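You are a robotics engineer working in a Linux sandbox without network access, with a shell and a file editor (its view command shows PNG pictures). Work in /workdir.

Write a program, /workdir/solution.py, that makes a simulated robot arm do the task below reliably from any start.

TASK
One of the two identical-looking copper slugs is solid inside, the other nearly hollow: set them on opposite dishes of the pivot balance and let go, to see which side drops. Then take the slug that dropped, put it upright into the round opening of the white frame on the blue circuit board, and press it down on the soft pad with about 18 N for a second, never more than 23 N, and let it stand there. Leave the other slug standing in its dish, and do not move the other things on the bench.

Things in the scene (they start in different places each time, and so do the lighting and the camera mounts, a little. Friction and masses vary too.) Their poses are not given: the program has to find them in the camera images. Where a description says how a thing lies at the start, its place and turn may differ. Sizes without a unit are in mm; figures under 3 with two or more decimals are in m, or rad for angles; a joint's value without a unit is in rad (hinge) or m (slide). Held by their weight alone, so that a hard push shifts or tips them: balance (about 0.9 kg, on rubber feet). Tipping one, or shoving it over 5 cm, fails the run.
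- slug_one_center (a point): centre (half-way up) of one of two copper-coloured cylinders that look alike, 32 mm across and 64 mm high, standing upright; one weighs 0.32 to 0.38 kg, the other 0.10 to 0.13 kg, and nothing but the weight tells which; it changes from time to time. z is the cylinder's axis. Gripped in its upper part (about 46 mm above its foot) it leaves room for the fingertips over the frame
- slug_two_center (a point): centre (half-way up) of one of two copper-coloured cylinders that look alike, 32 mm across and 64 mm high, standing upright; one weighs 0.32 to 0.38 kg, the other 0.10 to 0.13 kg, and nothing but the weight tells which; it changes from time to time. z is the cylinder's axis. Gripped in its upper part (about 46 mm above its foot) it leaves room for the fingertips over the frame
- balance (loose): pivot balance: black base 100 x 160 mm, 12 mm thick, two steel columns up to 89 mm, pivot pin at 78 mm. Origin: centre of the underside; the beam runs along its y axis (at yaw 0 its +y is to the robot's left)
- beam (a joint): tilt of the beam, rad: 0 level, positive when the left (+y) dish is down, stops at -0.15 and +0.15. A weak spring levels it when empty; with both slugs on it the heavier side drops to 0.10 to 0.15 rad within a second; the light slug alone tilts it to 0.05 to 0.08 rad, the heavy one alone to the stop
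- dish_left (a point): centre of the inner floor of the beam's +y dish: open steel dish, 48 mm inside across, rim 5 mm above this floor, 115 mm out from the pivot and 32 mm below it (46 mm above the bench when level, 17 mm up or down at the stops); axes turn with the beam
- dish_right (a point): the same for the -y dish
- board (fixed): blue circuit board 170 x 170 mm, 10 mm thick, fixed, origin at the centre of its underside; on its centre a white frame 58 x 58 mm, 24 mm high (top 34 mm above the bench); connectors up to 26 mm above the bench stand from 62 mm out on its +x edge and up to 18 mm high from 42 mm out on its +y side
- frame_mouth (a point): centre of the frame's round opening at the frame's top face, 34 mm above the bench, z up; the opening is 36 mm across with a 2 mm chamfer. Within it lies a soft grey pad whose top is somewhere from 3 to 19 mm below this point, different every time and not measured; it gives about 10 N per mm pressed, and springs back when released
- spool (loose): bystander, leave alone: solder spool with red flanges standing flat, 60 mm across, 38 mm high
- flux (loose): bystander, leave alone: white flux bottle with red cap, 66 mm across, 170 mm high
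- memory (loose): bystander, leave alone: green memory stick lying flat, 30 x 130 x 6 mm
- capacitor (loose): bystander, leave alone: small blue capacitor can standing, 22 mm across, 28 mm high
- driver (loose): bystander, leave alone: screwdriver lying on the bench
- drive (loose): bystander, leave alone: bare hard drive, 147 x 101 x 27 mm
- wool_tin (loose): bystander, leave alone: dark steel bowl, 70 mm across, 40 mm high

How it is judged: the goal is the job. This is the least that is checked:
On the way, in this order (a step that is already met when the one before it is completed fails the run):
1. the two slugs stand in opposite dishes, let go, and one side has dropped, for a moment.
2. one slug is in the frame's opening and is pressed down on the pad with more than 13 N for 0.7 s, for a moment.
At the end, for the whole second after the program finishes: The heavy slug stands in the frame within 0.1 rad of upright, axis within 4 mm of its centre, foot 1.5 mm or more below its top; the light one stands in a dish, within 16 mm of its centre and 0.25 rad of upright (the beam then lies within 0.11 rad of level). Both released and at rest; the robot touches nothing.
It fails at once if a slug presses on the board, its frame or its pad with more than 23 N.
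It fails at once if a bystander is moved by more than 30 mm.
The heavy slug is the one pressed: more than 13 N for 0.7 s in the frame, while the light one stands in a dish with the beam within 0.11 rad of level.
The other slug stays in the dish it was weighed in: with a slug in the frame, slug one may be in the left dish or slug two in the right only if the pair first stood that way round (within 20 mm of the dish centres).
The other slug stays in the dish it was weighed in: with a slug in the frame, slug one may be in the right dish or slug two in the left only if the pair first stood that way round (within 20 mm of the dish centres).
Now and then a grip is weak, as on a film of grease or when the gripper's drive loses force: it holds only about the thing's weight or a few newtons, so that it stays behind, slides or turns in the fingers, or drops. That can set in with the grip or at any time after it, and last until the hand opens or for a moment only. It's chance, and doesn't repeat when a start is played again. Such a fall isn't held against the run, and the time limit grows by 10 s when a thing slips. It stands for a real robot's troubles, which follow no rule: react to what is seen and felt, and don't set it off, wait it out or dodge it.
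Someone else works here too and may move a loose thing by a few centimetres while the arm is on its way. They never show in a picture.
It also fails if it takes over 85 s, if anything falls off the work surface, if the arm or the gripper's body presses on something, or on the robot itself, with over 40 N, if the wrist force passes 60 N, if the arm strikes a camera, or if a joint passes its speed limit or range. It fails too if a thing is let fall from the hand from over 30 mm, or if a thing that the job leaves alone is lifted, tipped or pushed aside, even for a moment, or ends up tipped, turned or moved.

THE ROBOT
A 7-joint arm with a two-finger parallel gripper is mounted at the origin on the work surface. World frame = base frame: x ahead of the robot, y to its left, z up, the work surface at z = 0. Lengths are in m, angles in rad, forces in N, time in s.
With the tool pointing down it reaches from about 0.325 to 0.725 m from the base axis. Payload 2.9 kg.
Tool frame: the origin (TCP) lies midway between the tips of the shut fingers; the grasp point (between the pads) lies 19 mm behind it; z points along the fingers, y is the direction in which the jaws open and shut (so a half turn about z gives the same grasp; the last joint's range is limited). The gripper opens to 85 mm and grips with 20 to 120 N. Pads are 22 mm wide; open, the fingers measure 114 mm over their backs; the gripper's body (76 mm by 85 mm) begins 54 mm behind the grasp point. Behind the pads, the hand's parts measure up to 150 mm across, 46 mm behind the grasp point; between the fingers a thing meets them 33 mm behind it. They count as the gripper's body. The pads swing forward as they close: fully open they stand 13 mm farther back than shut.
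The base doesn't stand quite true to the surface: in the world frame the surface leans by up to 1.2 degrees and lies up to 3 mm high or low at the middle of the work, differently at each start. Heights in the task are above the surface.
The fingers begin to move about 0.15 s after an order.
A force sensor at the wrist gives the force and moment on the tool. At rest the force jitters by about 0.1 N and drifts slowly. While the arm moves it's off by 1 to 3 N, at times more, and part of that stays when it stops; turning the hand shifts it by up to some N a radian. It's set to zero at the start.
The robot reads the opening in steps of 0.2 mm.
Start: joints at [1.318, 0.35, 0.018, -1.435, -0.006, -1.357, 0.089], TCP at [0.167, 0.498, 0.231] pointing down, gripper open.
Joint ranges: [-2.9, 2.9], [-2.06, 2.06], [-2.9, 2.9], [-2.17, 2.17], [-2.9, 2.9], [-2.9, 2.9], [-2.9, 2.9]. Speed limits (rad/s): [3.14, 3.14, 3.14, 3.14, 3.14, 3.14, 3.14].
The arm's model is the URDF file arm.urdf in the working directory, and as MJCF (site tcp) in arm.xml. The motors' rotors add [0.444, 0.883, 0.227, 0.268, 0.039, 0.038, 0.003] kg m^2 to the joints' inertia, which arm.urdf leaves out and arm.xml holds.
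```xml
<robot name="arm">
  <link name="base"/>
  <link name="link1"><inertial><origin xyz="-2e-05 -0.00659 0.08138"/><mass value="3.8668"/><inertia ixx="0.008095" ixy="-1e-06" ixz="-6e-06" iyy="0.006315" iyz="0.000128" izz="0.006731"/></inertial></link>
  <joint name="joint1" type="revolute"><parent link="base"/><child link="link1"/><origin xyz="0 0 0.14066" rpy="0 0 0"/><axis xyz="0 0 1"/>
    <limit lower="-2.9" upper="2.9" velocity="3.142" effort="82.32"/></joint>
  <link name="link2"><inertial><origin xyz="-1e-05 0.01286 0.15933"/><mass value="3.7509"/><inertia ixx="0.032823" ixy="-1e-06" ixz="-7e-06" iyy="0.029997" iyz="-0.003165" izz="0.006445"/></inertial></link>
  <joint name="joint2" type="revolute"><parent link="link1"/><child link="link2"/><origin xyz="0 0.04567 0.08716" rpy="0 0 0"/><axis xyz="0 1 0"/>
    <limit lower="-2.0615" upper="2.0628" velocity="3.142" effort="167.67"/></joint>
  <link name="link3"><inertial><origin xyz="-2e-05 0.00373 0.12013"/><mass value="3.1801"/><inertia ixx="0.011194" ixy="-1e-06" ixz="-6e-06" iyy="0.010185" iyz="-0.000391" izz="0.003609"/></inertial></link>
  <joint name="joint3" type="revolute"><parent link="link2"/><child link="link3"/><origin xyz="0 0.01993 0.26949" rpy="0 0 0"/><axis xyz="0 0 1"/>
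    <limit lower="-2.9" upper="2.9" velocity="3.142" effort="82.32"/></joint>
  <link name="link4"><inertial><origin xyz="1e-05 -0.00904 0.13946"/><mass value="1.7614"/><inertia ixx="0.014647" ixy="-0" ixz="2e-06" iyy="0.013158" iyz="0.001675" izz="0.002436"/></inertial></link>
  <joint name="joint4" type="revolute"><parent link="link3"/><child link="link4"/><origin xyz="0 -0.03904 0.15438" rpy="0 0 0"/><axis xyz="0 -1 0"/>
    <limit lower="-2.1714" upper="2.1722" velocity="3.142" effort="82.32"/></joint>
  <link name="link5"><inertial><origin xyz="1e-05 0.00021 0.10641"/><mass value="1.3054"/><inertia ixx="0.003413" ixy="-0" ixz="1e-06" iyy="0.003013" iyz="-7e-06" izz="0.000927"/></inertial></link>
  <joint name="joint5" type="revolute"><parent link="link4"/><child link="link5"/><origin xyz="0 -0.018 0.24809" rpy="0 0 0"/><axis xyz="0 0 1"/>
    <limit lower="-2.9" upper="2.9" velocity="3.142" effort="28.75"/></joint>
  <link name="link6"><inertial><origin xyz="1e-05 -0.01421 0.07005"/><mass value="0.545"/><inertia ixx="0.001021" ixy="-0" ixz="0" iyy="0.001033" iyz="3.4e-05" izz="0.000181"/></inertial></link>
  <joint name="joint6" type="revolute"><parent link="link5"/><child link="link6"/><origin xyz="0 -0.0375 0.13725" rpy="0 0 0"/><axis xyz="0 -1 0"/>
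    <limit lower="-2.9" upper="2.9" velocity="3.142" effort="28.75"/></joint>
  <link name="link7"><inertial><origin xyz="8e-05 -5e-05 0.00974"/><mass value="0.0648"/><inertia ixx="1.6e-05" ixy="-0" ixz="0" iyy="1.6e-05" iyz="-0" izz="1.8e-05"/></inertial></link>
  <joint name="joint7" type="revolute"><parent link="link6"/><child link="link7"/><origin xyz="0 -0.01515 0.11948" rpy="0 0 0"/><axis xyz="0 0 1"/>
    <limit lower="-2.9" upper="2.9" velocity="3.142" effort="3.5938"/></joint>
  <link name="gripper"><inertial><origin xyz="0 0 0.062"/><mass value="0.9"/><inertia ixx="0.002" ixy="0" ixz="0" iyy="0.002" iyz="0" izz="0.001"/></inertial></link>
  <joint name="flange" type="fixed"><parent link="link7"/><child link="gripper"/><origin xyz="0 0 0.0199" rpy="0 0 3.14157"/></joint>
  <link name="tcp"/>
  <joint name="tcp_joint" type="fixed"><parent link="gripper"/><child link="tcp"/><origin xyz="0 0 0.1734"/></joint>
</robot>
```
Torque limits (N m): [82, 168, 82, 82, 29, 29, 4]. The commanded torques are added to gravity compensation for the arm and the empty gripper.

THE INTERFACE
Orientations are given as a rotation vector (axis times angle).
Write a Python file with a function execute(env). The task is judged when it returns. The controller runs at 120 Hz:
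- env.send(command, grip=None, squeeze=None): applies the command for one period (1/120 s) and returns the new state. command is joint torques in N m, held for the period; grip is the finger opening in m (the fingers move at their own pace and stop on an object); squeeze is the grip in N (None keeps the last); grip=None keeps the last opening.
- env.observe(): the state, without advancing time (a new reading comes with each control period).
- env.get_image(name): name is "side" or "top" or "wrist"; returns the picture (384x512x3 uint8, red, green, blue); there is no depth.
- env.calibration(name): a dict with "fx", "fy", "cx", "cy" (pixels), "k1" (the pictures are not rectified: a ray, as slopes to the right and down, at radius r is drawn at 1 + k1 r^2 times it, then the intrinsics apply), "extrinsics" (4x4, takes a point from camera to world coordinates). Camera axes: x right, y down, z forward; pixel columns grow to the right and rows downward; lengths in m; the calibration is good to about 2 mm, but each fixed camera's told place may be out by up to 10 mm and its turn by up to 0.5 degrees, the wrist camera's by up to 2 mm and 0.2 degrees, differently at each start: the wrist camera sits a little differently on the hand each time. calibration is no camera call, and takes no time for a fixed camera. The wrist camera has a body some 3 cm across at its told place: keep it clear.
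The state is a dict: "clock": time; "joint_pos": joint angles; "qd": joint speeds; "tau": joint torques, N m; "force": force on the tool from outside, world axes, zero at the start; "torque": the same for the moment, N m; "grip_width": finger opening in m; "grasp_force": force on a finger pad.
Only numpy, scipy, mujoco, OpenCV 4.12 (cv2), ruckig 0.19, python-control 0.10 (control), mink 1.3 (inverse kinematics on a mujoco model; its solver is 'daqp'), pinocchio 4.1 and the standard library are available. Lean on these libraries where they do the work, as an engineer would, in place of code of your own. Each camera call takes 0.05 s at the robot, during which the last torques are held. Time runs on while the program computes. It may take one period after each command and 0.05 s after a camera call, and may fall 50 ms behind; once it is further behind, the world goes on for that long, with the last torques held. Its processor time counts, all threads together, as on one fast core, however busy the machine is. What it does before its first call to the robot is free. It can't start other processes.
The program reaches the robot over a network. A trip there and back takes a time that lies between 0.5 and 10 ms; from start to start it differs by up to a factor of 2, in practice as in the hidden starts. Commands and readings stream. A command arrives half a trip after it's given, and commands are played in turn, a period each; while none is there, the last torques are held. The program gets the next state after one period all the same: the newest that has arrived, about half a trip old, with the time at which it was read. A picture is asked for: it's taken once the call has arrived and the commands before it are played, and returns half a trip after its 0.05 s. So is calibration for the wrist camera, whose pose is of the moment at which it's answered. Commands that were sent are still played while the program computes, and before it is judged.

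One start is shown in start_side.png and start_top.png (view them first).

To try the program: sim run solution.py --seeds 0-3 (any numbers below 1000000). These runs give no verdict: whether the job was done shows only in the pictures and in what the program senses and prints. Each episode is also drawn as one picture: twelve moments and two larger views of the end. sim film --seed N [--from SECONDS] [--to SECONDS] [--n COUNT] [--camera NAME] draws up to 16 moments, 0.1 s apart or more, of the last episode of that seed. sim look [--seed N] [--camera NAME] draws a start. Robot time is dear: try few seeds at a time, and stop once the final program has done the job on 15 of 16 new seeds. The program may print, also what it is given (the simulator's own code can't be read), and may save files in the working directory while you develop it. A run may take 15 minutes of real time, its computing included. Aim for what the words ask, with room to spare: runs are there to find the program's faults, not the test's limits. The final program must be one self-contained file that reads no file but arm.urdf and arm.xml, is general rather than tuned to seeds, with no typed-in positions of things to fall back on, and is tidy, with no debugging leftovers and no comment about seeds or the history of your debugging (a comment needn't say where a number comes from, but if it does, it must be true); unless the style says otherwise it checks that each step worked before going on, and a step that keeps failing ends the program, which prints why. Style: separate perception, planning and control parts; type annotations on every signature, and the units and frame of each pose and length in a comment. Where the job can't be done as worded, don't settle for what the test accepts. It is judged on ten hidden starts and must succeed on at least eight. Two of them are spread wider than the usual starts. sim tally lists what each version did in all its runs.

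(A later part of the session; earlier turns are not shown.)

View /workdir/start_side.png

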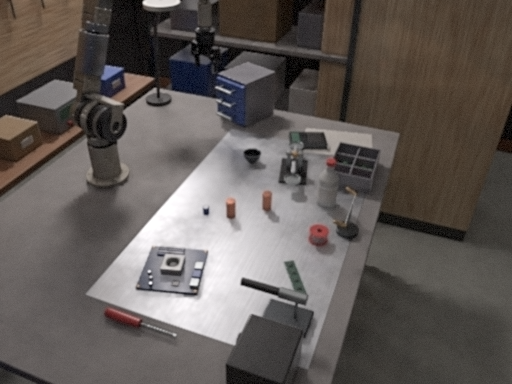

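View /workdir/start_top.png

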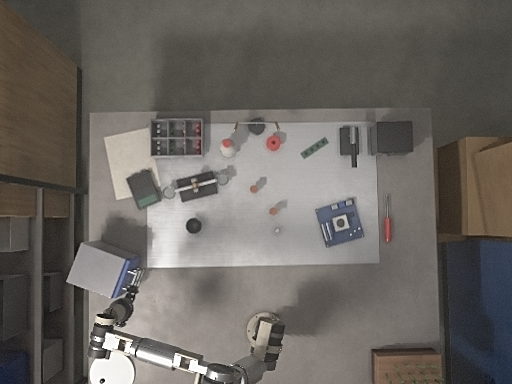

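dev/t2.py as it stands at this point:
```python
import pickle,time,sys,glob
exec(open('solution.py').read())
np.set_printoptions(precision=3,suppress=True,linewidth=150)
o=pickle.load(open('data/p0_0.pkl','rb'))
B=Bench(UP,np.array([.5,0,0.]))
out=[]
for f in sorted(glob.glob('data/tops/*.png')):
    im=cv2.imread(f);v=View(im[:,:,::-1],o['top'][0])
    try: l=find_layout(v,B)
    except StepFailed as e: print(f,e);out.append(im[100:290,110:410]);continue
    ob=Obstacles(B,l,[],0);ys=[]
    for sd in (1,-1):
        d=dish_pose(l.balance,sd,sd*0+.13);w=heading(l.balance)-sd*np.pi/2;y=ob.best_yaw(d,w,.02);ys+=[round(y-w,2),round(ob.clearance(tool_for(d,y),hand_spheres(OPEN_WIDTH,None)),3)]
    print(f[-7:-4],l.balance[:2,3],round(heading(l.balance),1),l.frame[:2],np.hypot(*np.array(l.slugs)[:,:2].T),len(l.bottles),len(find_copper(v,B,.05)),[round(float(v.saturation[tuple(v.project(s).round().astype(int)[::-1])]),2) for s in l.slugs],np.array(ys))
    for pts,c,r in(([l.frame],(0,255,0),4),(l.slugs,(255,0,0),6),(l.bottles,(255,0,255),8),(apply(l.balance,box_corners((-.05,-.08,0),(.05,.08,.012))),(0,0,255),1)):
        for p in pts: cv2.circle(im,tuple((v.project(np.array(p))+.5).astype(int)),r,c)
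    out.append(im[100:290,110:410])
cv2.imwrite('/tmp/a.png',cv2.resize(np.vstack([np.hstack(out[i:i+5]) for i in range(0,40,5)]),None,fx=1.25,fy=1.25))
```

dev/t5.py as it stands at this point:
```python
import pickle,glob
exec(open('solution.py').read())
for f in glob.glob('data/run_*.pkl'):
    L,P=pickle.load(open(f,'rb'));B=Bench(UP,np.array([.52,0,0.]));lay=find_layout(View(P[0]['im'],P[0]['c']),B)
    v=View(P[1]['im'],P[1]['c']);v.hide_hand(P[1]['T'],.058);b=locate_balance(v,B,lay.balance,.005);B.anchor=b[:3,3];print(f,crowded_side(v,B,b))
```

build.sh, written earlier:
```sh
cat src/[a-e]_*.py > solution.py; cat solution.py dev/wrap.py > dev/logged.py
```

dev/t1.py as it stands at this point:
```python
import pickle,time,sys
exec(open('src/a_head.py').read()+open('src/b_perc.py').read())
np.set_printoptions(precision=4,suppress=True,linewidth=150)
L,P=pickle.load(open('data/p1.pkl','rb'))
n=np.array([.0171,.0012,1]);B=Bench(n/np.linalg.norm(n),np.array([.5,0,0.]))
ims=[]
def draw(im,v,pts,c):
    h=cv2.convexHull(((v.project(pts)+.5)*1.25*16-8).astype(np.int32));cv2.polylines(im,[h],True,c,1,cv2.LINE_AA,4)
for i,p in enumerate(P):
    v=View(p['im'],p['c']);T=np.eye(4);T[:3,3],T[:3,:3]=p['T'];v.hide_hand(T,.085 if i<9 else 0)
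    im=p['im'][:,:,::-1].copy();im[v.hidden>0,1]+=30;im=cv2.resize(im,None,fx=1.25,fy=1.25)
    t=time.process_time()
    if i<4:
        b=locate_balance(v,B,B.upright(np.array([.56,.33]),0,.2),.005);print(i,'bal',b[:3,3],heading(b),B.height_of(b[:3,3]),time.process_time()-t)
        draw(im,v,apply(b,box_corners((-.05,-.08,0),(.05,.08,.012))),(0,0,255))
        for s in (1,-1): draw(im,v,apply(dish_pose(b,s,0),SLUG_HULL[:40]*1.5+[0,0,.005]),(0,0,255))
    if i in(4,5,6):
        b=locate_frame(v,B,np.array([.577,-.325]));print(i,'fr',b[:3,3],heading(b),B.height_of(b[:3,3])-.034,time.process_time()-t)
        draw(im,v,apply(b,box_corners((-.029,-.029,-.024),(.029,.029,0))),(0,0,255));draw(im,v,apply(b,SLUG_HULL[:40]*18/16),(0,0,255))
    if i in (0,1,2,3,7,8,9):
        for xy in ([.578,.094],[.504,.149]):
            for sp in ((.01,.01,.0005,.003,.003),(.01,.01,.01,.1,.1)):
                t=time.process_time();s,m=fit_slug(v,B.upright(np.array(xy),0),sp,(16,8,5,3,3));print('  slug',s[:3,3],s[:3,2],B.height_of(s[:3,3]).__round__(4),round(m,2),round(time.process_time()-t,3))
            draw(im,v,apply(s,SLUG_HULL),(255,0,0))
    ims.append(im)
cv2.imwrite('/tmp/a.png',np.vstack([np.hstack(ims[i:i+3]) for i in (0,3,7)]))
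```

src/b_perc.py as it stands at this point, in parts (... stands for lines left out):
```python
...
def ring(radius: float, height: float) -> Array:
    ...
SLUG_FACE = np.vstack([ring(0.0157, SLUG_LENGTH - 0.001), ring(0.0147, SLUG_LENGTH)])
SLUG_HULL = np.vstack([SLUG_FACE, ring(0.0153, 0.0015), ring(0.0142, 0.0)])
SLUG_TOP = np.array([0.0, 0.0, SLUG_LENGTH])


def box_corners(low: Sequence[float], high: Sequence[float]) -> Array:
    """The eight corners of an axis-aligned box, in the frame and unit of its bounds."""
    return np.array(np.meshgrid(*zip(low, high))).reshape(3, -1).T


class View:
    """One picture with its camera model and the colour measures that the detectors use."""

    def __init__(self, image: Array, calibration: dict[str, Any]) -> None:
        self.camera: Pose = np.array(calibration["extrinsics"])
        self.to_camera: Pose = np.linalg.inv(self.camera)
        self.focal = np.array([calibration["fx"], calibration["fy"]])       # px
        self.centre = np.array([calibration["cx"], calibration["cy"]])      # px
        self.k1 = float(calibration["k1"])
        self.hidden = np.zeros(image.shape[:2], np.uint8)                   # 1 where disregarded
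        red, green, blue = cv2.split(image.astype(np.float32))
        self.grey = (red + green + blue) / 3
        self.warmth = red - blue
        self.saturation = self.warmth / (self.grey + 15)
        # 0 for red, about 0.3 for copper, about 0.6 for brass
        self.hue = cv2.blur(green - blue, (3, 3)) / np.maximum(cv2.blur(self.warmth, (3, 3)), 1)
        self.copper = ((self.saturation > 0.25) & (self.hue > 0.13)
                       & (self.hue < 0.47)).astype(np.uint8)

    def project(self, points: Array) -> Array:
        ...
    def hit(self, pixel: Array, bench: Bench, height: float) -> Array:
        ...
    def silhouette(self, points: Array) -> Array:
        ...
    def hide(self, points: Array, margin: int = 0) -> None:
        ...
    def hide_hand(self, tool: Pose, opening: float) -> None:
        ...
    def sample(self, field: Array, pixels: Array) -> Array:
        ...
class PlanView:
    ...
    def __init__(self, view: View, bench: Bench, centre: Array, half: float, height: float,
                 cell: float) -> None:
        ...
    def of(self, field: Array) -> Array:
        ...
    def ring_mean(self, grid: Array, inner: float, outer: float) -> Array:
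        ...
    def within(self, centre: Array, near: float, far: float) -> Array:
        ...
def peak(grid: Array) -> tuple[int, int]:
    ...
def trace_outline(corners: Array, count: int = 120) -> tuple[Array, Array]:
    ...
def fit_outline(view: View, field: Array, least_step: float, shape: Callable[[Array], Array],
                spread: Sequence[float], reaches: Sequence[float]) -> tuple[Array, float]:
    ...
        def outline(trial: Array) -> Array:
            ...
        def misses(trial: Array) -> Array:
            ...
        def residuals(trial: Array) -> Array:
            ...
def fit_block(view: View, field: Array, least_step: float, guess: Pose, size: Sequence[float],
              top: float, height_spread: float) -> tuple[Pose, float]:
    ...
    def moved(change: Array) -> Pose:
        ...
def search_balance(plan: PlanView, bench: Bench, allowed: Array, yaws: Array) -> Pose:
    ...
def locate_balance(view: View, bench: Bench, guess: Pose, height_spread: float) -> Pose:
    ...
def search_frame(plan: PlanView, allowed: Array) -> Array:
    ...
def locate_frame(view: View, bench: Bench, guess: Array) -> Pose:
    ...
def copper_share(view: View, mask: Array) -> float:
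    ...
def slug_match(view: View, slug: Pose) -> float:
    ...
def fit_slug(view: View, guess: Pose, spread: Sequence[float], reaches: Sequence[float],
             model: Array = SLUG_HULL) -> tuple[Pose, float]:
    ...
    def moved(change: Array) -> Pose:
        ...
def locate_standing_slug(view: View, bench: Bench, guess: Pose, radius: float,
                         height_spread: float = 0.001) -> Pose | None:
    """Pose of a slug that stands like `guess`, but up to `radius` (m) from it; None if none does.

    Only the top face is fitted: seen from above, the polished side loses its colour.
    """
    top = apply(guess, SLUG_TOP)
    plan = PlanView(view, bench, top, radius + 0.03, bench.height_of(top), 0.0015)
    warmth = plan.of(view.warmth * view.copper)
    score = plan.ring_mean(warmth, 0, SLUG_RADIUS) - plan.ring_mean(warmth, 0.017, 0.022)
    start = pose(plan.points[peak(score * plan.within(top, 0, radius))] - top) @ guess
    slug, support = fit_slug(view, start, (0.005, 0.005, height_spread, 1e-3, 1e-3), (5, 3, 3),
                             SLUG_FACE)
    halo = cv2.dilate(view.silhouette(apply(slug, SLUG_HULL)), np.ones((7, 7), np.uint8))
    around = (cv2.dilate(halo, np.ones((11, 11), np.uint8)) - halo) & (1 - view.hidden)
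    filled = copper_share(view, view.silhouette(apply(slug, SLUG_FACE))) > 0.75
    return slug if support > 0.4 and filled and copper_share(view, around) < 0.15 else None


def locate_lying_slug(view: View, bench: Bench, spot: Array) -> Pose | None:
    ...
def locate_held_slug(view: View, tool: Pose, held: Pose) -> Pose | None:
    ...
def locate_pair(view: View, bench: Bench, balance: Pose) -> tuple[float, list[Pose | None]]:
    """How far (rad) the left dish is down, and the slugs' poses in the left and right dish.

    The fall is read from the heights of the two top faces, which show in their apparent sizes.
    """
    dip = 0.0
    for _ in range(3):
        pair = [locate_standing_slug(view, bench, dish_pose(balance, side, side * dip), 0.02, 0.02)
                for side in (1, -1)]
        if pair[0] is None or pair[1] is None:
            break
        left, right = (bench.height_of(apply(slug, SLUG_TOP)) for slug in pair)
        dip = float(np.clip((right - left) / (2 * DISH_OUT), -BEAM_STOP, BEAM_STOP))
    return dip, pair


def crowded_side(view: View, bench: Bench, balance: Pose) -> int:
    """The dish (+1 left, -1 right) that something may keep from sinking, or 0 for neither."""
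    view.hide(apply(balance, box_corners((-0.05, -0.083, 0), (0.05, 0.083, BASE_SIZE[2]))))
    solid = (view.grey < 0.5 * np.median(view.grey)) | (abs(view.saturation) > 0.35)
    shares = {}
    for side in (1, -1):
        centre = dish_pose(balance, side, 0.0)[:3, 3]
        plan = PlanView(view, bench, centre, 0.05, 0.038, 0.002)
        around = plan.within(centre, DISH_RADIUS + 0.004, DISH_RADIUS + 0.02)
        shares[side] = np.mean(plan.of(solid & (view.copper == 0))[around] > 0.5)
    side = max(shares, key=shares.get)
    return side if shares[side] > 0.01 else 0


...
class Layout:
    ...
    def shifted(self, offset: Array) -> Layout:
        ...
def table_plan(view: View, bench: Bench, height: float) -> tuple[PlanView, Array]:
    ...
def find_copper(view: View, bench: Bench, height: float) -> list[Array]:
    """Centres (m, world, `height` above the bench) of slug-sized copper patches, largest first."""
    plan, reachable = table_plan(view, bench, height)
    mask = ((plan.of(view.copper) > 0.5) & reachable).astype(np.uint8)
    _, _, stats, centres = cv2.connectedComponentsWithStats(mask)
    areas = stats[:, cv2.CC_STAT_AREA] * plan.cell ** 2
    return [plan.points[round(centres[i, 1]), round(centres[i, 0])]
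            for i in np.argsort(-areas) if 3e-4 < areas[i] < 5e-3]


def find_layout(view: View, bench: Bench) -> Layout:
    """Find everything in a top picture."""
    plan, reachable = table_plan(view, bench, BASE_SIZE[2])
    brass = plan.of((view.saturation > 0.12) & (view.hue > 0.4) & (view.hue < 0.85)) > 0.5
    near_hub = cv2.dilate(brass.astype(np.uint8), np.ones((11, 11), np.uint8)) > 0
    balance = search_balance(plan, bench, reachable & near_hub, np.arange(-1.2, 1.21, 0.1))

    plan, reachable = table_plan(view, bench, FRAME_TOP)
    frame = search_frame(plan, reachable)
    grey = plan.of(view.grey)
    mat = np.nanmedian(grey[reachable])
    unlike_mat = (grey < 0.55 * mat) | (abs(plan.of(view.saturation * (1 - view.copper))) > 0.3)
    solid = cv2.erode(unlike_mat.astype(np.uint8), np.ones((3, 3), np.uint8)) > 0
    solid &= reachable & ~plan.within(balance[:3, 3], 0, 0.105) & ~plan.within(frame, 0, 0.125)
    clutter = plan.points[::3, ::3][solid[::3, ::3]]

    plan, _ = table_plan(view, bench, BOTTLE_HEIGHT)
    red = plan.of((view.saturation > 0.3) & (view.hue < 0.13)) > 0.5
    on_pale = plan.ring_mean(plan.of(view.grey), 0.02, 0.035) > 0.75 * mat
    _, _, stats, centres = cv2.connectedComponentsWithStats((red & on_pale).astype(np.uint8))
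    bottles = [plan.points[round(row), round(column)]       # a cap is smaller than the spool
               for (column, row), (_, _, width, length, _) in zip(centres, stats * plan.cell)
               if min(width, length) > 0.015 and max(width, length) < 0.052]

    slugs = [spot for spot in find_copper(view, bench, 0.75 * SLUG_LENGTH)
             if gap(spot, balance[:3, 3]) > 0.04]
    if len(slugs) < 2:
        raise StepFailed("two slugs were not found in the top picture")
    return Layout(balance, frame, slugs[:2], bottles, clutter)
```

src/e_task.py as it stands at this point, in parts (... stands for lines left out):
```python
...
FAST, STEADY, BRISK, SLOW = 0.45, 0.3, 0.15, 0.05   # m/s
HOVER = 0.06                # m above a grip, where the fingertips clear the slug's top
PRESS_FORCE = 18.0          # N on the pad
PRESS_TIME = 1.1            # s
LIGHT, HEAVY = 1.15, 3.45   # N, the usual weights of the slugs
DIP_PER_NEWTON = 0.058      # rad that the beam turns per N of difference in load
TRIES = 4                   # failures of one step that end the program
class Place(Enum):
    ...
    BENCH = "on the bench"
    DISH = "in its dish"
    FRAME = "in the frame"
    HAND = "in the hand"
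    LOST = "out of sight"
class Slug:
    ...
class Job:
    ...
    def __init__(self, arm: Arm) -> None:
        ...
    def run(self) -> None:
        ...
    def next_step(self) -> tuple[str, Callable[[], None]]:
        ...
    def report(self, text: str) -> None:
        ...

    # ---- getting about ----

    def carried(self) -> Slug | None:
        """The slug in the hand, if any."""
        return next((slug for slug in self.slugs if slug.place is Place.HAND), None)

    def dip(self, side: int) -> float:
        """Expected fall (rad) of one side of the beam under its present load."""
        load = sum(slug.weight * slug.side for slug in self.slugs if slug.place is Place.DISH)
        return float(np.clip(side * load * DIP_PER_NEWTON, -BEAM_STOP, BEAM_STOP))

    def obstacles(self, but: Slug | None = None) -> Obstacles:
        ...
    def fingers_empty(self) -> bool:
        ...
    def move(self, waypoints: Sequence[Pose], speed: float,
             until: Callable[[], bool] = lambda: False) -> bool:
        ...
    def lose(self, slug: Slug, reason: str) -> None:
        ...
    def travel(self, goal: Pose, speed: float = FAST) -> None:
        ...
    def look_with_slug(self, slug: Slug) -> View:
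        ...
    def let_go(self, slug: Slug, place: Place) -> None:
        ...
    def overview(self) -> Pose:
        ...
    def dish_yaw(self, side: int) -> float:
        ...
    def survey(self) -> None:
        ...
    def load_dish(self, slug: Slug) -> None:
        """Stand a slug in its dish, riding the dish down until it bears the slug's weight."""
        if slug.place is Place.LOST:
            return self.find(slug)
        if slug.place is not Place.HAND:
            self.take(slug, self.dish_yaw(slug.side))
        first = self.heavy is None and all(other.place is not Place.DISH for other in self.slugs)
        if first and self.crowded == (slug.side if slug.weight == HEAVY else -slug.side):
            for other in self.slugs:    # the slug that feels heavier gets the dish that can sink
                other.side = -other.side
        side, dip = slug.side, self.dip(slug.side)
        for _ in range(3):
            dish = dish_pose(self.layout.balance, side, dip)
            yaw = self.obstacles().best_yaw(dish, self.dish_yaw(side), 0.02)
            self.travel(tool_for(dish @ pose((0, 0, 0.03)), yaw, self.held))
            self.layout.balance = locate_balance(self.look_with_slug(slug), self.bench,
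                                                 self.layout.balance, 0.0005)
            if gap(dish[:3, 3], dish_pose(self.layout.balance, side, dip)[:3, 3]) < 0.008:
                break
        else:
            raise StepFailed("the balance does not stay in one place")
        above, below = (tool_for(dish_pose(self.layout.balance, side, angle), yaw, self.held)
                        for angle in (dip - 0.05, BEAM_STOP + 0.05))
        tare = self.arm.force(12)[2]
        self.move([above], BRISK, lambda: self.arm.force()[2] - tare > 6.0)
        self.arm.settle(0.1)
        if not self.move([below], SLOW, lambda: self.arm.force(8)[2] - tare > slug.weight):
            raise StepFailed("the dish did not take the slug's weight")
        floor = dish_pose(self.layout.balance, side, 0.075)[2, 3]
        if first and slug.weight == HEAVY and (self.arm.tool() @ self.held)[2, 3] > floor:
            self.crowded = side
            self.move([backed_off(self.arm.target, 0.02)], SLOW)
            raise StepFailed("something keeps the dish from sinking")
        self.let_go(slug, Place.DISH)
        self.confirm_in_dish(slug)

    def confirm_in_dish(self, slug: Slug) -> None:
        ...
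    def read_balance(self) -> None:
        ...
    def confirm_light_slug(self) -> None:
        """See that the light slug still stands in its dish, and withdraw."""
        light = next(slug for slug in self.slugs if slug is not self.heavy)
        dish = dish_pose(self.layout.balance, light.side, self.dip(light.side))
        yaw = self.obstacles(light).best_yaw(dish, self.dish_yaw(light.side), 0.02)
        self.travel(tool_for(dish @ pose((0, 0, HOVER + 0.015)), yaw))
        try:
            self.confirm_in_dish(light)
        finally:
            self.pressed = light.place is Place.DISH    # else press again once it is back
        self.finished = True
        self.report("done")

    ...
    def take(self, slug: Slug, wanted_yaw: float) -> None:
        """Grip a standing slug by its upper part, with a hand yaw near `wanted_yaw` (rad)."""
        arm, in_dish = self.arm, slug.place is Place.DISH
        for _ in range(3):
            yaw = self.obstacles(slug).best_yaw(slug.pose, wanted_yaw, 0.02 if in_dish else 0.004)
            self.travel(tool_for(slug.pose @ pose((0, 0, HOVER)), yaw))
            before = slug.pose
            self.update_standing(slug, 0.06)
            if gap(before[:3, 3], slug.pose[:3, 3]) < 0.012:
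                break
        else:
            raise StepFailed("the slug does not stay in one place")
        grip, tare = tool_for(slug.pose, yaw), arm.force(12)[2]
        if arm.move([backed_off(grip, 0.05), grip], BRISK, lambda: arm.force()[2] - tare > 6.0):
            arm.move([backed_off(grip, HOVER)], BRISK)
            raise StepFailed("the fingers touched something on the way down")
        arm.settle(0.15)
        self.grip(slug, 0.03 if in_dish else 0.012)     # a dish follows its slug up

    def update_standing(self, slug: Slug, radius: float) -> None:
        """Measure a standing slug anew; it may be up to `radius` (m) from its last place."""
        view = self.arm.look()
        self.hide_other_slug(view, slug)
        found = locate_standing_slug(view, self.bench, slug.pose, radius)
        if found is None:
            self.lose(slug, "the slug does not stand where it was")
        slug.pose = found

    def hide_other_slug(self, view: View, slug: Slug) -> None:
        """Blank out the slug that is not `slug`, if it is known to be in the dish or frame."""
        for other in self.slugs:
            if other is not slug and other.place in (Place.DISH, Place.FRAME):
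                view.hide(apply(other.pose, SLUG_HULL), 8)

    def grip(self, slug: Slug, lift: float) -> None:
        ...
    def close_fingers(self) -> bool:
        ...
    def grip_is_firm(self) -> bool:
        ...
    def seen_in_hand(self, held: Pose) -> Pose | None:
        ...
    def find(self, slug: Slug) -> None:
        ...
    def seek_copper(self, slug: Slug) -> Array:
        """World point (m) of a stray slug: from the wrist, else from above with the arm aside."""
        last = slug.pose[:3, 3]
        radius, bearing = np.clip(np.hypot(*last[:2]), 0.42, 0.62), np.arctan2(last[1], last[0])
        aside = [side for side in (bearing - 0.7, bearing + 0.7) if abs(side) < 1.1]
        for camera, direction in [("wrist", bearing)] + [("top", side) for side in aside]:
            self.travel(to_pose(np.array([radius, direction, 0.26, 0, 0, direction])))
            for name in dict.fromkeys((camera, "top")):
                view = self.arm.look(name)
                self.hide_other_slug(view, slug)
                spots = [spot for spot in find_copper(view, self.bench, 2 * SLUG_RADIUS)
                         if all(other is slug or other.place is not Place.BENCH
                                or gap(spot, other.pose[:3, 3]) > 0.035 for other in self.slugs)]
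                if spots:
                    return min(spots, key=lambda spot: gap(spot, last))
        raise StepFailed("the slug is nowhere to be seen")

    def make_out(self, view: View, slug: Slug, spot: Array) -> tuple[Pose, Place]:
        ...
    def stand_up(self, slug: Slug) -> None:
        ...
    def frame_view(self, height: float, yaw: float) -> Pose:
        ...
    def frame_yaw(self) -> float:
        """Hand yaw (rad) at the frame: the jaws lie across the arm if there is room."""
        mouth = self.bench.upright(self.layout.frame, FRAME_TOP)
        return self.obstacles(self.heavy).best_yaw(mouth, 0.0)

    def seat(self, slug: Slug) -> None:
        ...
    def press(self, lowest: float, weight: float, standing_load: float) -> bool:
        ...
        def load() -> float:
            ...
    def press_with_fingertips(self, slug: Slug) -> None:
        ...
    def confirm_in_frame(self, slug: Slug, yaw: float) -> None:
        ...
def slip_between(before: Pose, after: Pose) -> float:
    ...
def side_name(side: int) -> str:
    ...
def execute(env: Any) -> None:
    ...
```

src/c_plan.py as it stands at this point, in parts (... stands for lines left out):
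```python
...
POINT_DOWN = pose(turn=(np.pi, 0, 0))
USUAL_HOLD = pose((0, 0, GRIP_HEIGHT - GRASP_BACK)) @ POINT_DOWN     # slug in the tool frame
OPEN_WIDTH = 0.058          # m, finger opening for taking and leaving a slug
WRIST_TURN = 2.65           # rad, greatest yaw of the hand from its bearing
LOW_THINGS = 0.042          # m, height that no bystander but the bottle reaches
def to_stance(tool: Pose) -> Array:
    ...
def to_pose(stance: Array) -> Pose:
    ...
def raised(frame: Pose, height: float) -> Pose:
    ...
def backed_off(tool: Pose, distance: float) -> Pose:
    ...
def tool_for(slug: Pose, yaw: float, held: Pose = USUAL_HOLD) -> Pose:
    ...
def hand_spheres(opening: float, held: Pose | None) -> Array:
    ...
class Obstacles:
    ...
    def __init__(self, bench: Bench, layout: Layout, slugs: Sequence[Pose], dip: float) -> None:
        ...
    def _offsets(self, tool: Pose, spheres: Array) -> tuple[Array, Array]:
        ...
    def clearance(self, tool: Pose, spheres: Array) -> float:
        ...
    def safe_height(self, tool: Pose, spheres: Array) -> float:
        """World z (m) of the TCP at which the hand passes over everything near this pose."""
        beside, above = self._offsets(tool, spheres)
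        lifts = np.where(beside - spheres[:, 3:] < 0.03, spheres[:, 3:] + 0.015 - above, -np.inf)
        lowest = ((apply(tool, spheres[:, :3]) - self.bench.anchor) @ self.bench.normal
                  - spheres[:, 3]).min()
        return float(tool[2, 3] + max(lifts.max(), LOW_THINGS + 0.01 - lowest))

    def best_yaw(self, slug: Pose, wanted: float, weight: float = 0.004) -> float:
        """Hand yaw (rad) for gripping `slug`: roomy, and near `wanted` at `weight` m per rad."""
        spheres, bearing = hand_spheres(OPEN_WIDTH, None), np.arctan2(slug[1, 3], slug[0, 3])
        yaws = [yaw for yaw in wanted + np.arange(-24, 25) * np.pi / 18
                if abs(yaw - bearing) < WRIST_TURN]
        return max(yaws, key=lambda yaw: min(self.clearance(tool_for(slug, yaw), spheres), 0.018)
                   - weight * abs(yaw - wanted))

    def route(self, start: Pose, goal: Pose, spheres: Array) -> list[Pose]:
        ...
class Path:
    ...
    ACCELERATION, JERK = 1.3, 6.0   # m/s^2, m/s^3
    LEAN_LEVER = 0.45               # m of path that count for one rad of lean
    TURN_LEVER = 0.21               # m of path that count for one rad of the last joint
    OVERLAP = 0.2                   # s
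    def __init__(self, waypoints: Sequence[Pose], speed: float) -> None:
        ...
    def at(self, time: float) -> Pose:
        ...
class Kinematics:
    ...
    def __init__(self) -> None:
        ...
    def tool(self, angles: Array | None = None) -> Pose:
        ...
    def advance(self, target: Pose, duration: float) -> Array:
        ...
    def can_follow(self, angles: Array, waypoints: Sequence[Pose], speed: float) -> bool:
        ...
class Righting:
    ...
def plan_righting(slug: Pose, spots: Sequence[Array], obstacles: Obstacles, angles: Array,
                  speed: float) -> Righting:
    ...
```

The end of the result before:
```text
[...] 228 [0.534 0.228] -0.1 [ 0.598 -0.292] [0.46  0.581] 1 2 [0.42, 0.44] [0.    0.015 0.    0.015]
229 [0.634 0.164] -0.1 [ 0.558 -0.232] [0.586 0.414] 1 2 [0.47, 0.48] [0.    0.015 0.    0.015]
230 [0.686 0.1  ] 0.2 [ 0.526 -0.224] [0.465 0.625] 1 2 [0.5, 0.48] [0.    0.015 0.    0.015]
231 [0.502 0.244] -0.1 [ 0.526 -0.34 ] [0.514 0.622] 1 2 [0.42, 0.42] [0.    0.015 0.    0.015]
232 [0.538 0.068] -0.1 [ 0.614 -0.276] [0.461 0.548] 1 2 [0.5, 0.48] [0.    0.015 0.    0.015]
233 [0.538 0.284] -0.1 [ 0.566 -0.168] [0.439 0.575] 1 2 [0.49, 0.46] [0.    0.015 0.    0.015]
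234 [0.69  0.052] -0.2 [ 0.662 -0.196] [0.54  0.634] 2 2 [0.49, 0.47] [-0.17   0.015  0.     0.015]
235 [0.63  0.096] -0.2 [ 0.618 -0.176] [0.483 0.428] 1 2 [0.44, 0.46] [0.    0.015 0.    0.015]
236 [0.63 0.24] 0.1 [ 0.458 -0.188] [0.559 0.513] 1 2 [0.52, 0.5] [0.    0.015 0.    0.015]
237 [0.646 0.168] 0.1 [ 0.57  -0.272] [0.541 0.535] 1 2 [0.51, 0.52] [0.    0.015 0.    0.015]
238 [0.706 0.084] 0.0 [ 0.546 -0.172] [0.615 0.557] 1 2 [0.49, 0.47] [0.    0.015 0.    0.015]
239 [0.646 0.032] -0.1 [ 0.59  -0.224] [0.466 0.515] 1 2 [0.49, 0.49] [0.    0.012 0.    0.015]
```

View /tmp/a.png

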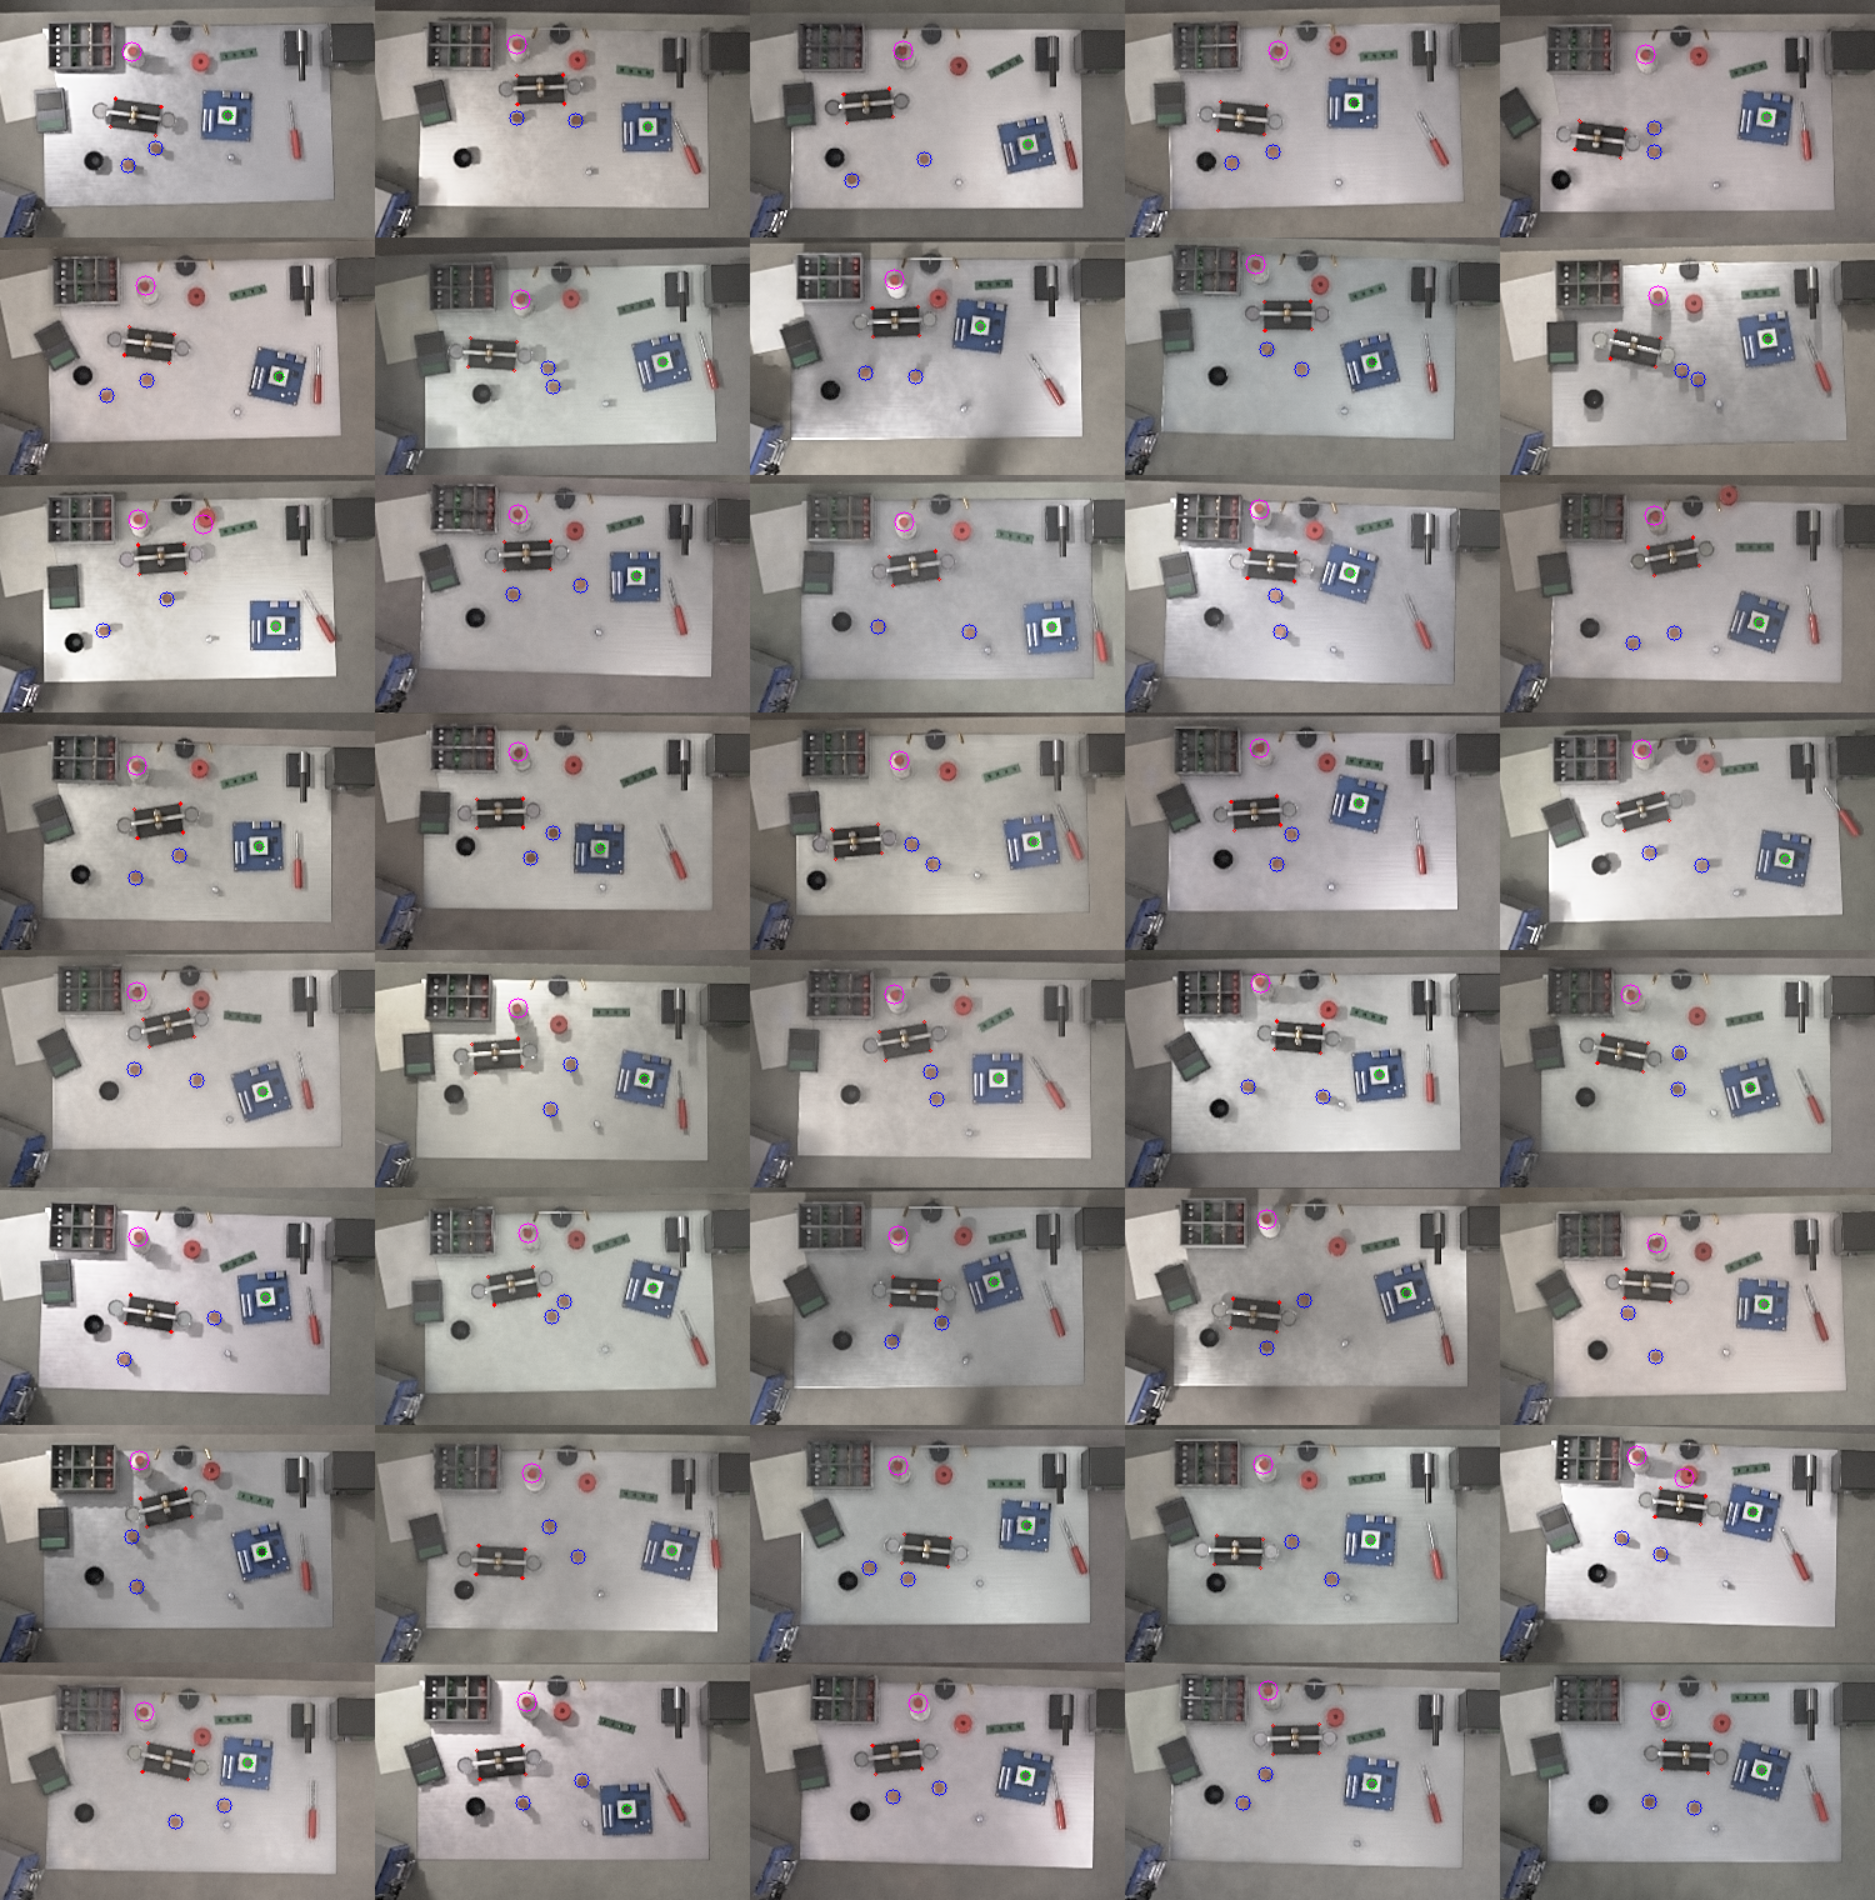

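```bash
cd /workdir; python - <<'E'
s=open('src/b_perc.py').read()
s=s.replace('''        red, green, blue = cv2.split(image.astype(np.float32))
''','''        red, green, blue = cv2.split(white_balanced(image))
''').replace("(self.saturation > 0.25) & (self.hue > 0.13)","(self.saturation > 0.2) & (self.hue > 0.13)")
s=s.replace('''class View:''','''def white_balanced(image: Array) -> Array:
    """The picture as floats, with the lighting's tint taken out of its near-grey parts."""
    samples = image[::8, ::8].reshape(-1, 3) + 1.0
    tints = samples / samples.mean(axis=1, keepdims=True)
    greys = tints[(np.ptp(tints, axis=1) < 0.2) & (samples.mean(axis=1) > 50)]
    tint = np.median(greys, axis=0) if len(greys) > 100 else np.ones(3)
    return image.astype(np.float32) / tint.astype(np.float32)


class View:''',1)
s=s.replace('''    _, _, stats, centres = cv2.connectedComponentsWithStats((red & on_pale).astype(np.uint8))
''','''    _, _, stats, centres = cv2.connectedComponentsWithStats(red.astype(np.uint8))
''').replace('''               if min(width, length) > 0.015 and max(width, length) < 0.052]''','''               if min(width, length) > 0.015 and max(width, length) < 0.05
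               and on_pale[round(row), round(column)]]''').replace("red = plan.of((view.saturation > 0.3) & (view.hue < 0.13))","red = plan.of((view.saturation > 0.27) & (view.hue < 0.13))")
s=s.replace("if 3e-4 < areas[i]","if 2e-4 < areas[i]")
s=s.replace('''    start = pose(plan.points[peak(score * plan.within(top, 0, radius))] - top) @ guess
''','''    distance = np.linalg.norm(plan.points - top, axis=-1)
    nearness = (distance <= radius) * (1 - distance / 0.1)      # of two slugs, take the nearer
    start = pose(plan.points[peak(score * nearness)] - top) @ guess
''')
s=s.replace('''    solid = (view.grey < 0.5 * np.median(view.grey)) | (abs(view.saturation) > 0.35)
''','''    dark = (view.grey < 0.5 * np.median(view.grey)) & (view.saturation > -0.12)
    solid = dark | ((view.saturation > 0.35) & (view.hue < 0.13))       # bowl, drive; spool
''').replace("plan.of(solid & (view.copper == 0))[around]","plan.of(solid)[around]")
open('src/b_perc.py','w').write(s)
s=open('src/e_task.py').read()
a=s.index('        for _ in range(3):\n            yaw = self.obstacles(slug).best_yaw(slug.pose');b=s.index('        grip, tare = tool_for(slug.pose, yaw)')
s=s[:a]+'''        firmness = 0.02 if in_dish else 0.004
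        yaw = self.obstacles(slug).best_yaw(slug.pose, wanted_yaw, firmness)
        for _ in range(4):
            before = slug.pose
            self.travel(tool_for(before @ pose((0, 0, HOVER)), yaw))
            self.update_standing(slug)
            obstacles = self.obstacles(slug)
            better = obstacles.best_yaw(slug.pose, wanted_yaw, firmness)
            if obstacles.room(slug.pose, better) > obstacles.room(slug.pose, yaw) + 0.006:
                yaw = better
            elif gap(before[:3, 3], slug.pose[:3, 3]) < 0.012:
                break
        else:
            raise StepFailed("the slug does not stay in one place")
'''+s[b:]
a=s.index('    def update_standing');b=s.index('    def hide_other_slug')
s=s[:a]+'''    def update_standing(self, slug: Slug) -> None:
        """Measure a standing slug anew, and the other one too if it is on the bench and in view."""
        view = self.arm.look()
        self.hide_other_slug(view, slug)
        found = locate_standing_slug(view, self.bench, slug.pose, 0.06)
        if found is None:
            self.lose(slug, "the slug does not stand where it was")
        slug.pose, other = found, self.other(slug)
        if other.place is Place.BENCH:
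            view.hide(apply(found, SLUG_HULL), 4)
            found = locate_standing_slug(view, self.bench, other.pose, 0.05)
            other.pose = other.pose if found is None else found

'''+s[b:]
s=s.replace('''        for other in self.slugs:
            if other is not slug and other.place in (Place.DISH, Place.FRAME):
                view.hide(apply(other.pose, SLUG_HULL), 8)
''','''        if self.other(slug).place in (Place.DISH, Place.FRAME):
            view.hide(apply(self.other(slug).pose, SLUG_HULL), 8)
''')
s=s.replace('''    def dip(self, side''','''    def other(self, slug: Slug) -> Slug:
        """The slug that is not `slug`."""
        return next(other for other in self.slugs if other is not slug)

    def dip(self, side''')
s=s.replace("light = next(slug for slug in self.slugs if slug is not self.heavy)","light = self.other(self.heavy)")
s=s.replace('''                         if all(other is slug or other.place is not Place.BENCH
                                or gap(spot, other.pose[:3, 3]) > 0.035 for other in self.slugs)]''','''                         if other.place is not Place.BENCH or gap(spot, other.pose[:3, 3]) > 0.03]''')
s=s.replace("        last = slug.pose[:3, 3]\n        radius,","        last, other = slug.pose[:3, 3], self.other(slug)\n        radius,")
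s=s.replace('''        first = self.heavy is None and all(other.place is not Place.DISH for other in self.slugs)
        if first and self.crowded == (slug.side if slug.weight == HEAVY else -slug.side):
            for other in self.slugs:    # the slug that feels heavier gets the dish that can sink
                other.side = -other.side
''','''        other = self.other(slug)
        first = self.heavy is None and other.place is not Place.DISH
        if first and self.crowded == (slug.side if slug.weight == HEAVY else other.side):
            slug.side, other.side = other.side, slug.side   # the heavier one needs room to sink
''')
open('src/e_task.py','w').write(s)
s=open('src/c_plan.py').read()
a=s.index('    def best_yaw');b=s.index('    def route')
s=s[:a]+'''    def room(self, slug: Pose, yaw: float) -> float:
        """Clearance (m, counted up to 18 mm) of the open hand around `slug` at `yaw` (rad)."""
        return min(self.clearance(tool_for(slug, yaw), hand_spheres(OPEN_WIDTH, None)), 0.018)

    def best_yaw(self, slug: Pose, wanted: float, firmness: float) -> float:
        """Roomy hand yaw (rad) for `slug`; each rad from `wanted` costs `firmness` m of room."""
        bearing = np.arctan2(slug[1, 3], slug[0, 3])
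        yaws = [yaw for yaw in wanted + np.arange(-24, 25) * np.pi / 18
                if abs(yaw - bearing) < WRIST_TURN]
        return max(yaws, key=lambda yaw: self.room(slug, yaw) - firmness * abs(yaw - wanted))

'''+s[b:]
open('src/c_plan.py','w').write(s)
s=open('src/e_task.py').read()
s=s.replace("best_yaw(mouth, 0.0)","best_yaw(mouth, 0.0, 0.004)")
open('src/e_task.py','w').write(s)
E
sh build.sh; python dev/t2.py | awk '{print}' | cut -c1-120 | grep -v '\] 1 2 \[' ; python dev/t5.py; sim run dev/logged.py --seeds 208,209,219,234
```

```text
209 [0.59  0.208] -0.2 [ 0.614 -0.244] [0.512 0.478] 2 2 [0.35, 0.34] [0.    0.015 0.    0.015]
data/run_59071.pkl 0
data/run_27257.pkl 0
data/run_10398.pkl 0
data/run_7661.pkl 0
data/run_72306.pkl 0
data/run_95109.pkl 1
seed 208: ran (47.43 s, 0.36 s of it while the program computed)
  peaks (forces smoothed over 0.04 s; joint_speed as a share of its limit): {'wrist_N': 14.43, 'joint_speed': 0.67}
  printed:
      8.2 s  took a slug on the bench; it feels like 3.7 N
     14.3 s  a slug stands in the left dish, 0 mm off centre
     20.0 s  took a slug on the bench; it feels like 1.6 N
     24.5 s  a slug stands in the right dish, 3 mm off centre
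     26.5 s  the left side has dropped, by 0.15 rad
     31.8 s  took a slug in its dish; it feels like 3.7 N
     41.4 s  pressed with 17.1 to 17.4 N for 1.1 s
     43.7 s  the slug stands in the frame, 0.5 mm off centre
     46.0 s  a slug stands in the right dish, 2 mm off centre
     46.0 s  done
    log 53329
seed 209: ran (48.15 s, 0.48 s of it while the program computed)
  peaks (forces smoothed over 0.04 s; joint_speed as a share of its limit): {'wrist_N': 15.66, 'joint_speed': 0.71}
  printed:
      7.7 s  took a slug on the bench; it feels like 3.4 N
     14.1 s  a slug stands in the left dish, 1 mm off centre
     19.9 s  took a slug on the bench; it feels like 1.2 N
     25.4 s  a slug stands in the right dish, 2 mm off centre
     27.4 s  the left side has dropped, by 0.14 rad
     32.4 s  took a slug in its dish; it feels like 3.7 N
     42.3 s  pressed with 17.6 to 18.7 N for 1.1 s
     44.3 s  the slug stands in the frame, 0.1 mm off centre
     46.7 s  a slug stands in the right dish, 1 mm off centre
     46.7 s  done
    log 9985
seed 219: ran (53.47 s, 0.47 s of it while the program computed)
  peaks (forces smoothed over 0.04 s; joint_speed as a share of its limit): {'wrist_N': 15.11, 'joint_speed': 0.72}; upsets: ['balance was moved 19 mm at 3.7 s']
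  printed:
      8.1 s  took a slug on the bench; it feels like 3.8 N
     15.8 s  a slug stands in the left dish, 2 mm off centre
     23.3 s  could not load the right dish: the grip did not hold
     25.8 s  took a slug on the bench; it feels like 1.2 N
     30.6 s  a slug stands in the right dish, 1 mm off centre
     32.6 s  the left side has dropped, by 0.15 rad
     37.8 s  took a slug in its dish; it feels like 4.0 N
     46.9 s  pressed with 17.5 to 17.9 N for 1.1 s
     49.3 s  the slug stands in the frame, 0.4 mm off centre
     52.0 s  a slug stands in the right dish, 2 mm off centre
     52.0 s  done
    log 96613
seed 234: ran (55.88 s, 0.46 s of it while the program computed)
  peaks (forces smoothed over 0.04 s; joint_speed as a share of its limit): {'wrist_N': 15.48, 'joint_speed': 0.68}; upsets: ['balance was moved 15 mm at 9.6 s']
  printed:
      8.4 s  took a slug on the bench; it feels like 1.1 N
     12.0 s  the slug in the fingers was not made out
     15.4 s  a slug stands in the left dish, 2 mm off centre
     21.6 s  took a slug on the bench; it feels like 2.9 N
     28.0 s  a slug stands in the right dish, 8 mm off centre
     30.0 s  the right side has dropped, by 0.10 rad
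     37.1 s  could not seat the heavy slug: the grip did not hold
     39.9 s  took a slug in its dish; it feels like 3.3 N
     49.1 s  pressed with 17.2 to 17.6 N for 1.1 s
     51.1 s  the slug stands in the frame, 0.9 mm off centre
     54.5 s  a slug stands in the left dish, 3 mm off centre
     54.5 s  done
    log 93830
seed 208 drawn, picture: /workdir/pics/film_13_208.png
seed 209 drawn, picture: /workdir/pics/film_13_209.png
seed 219 drawn, picture: /workdir/pics/film_13_219.png
seed 234 drawn, picture: /workdir/pics/film_13_234.png
4 run
```

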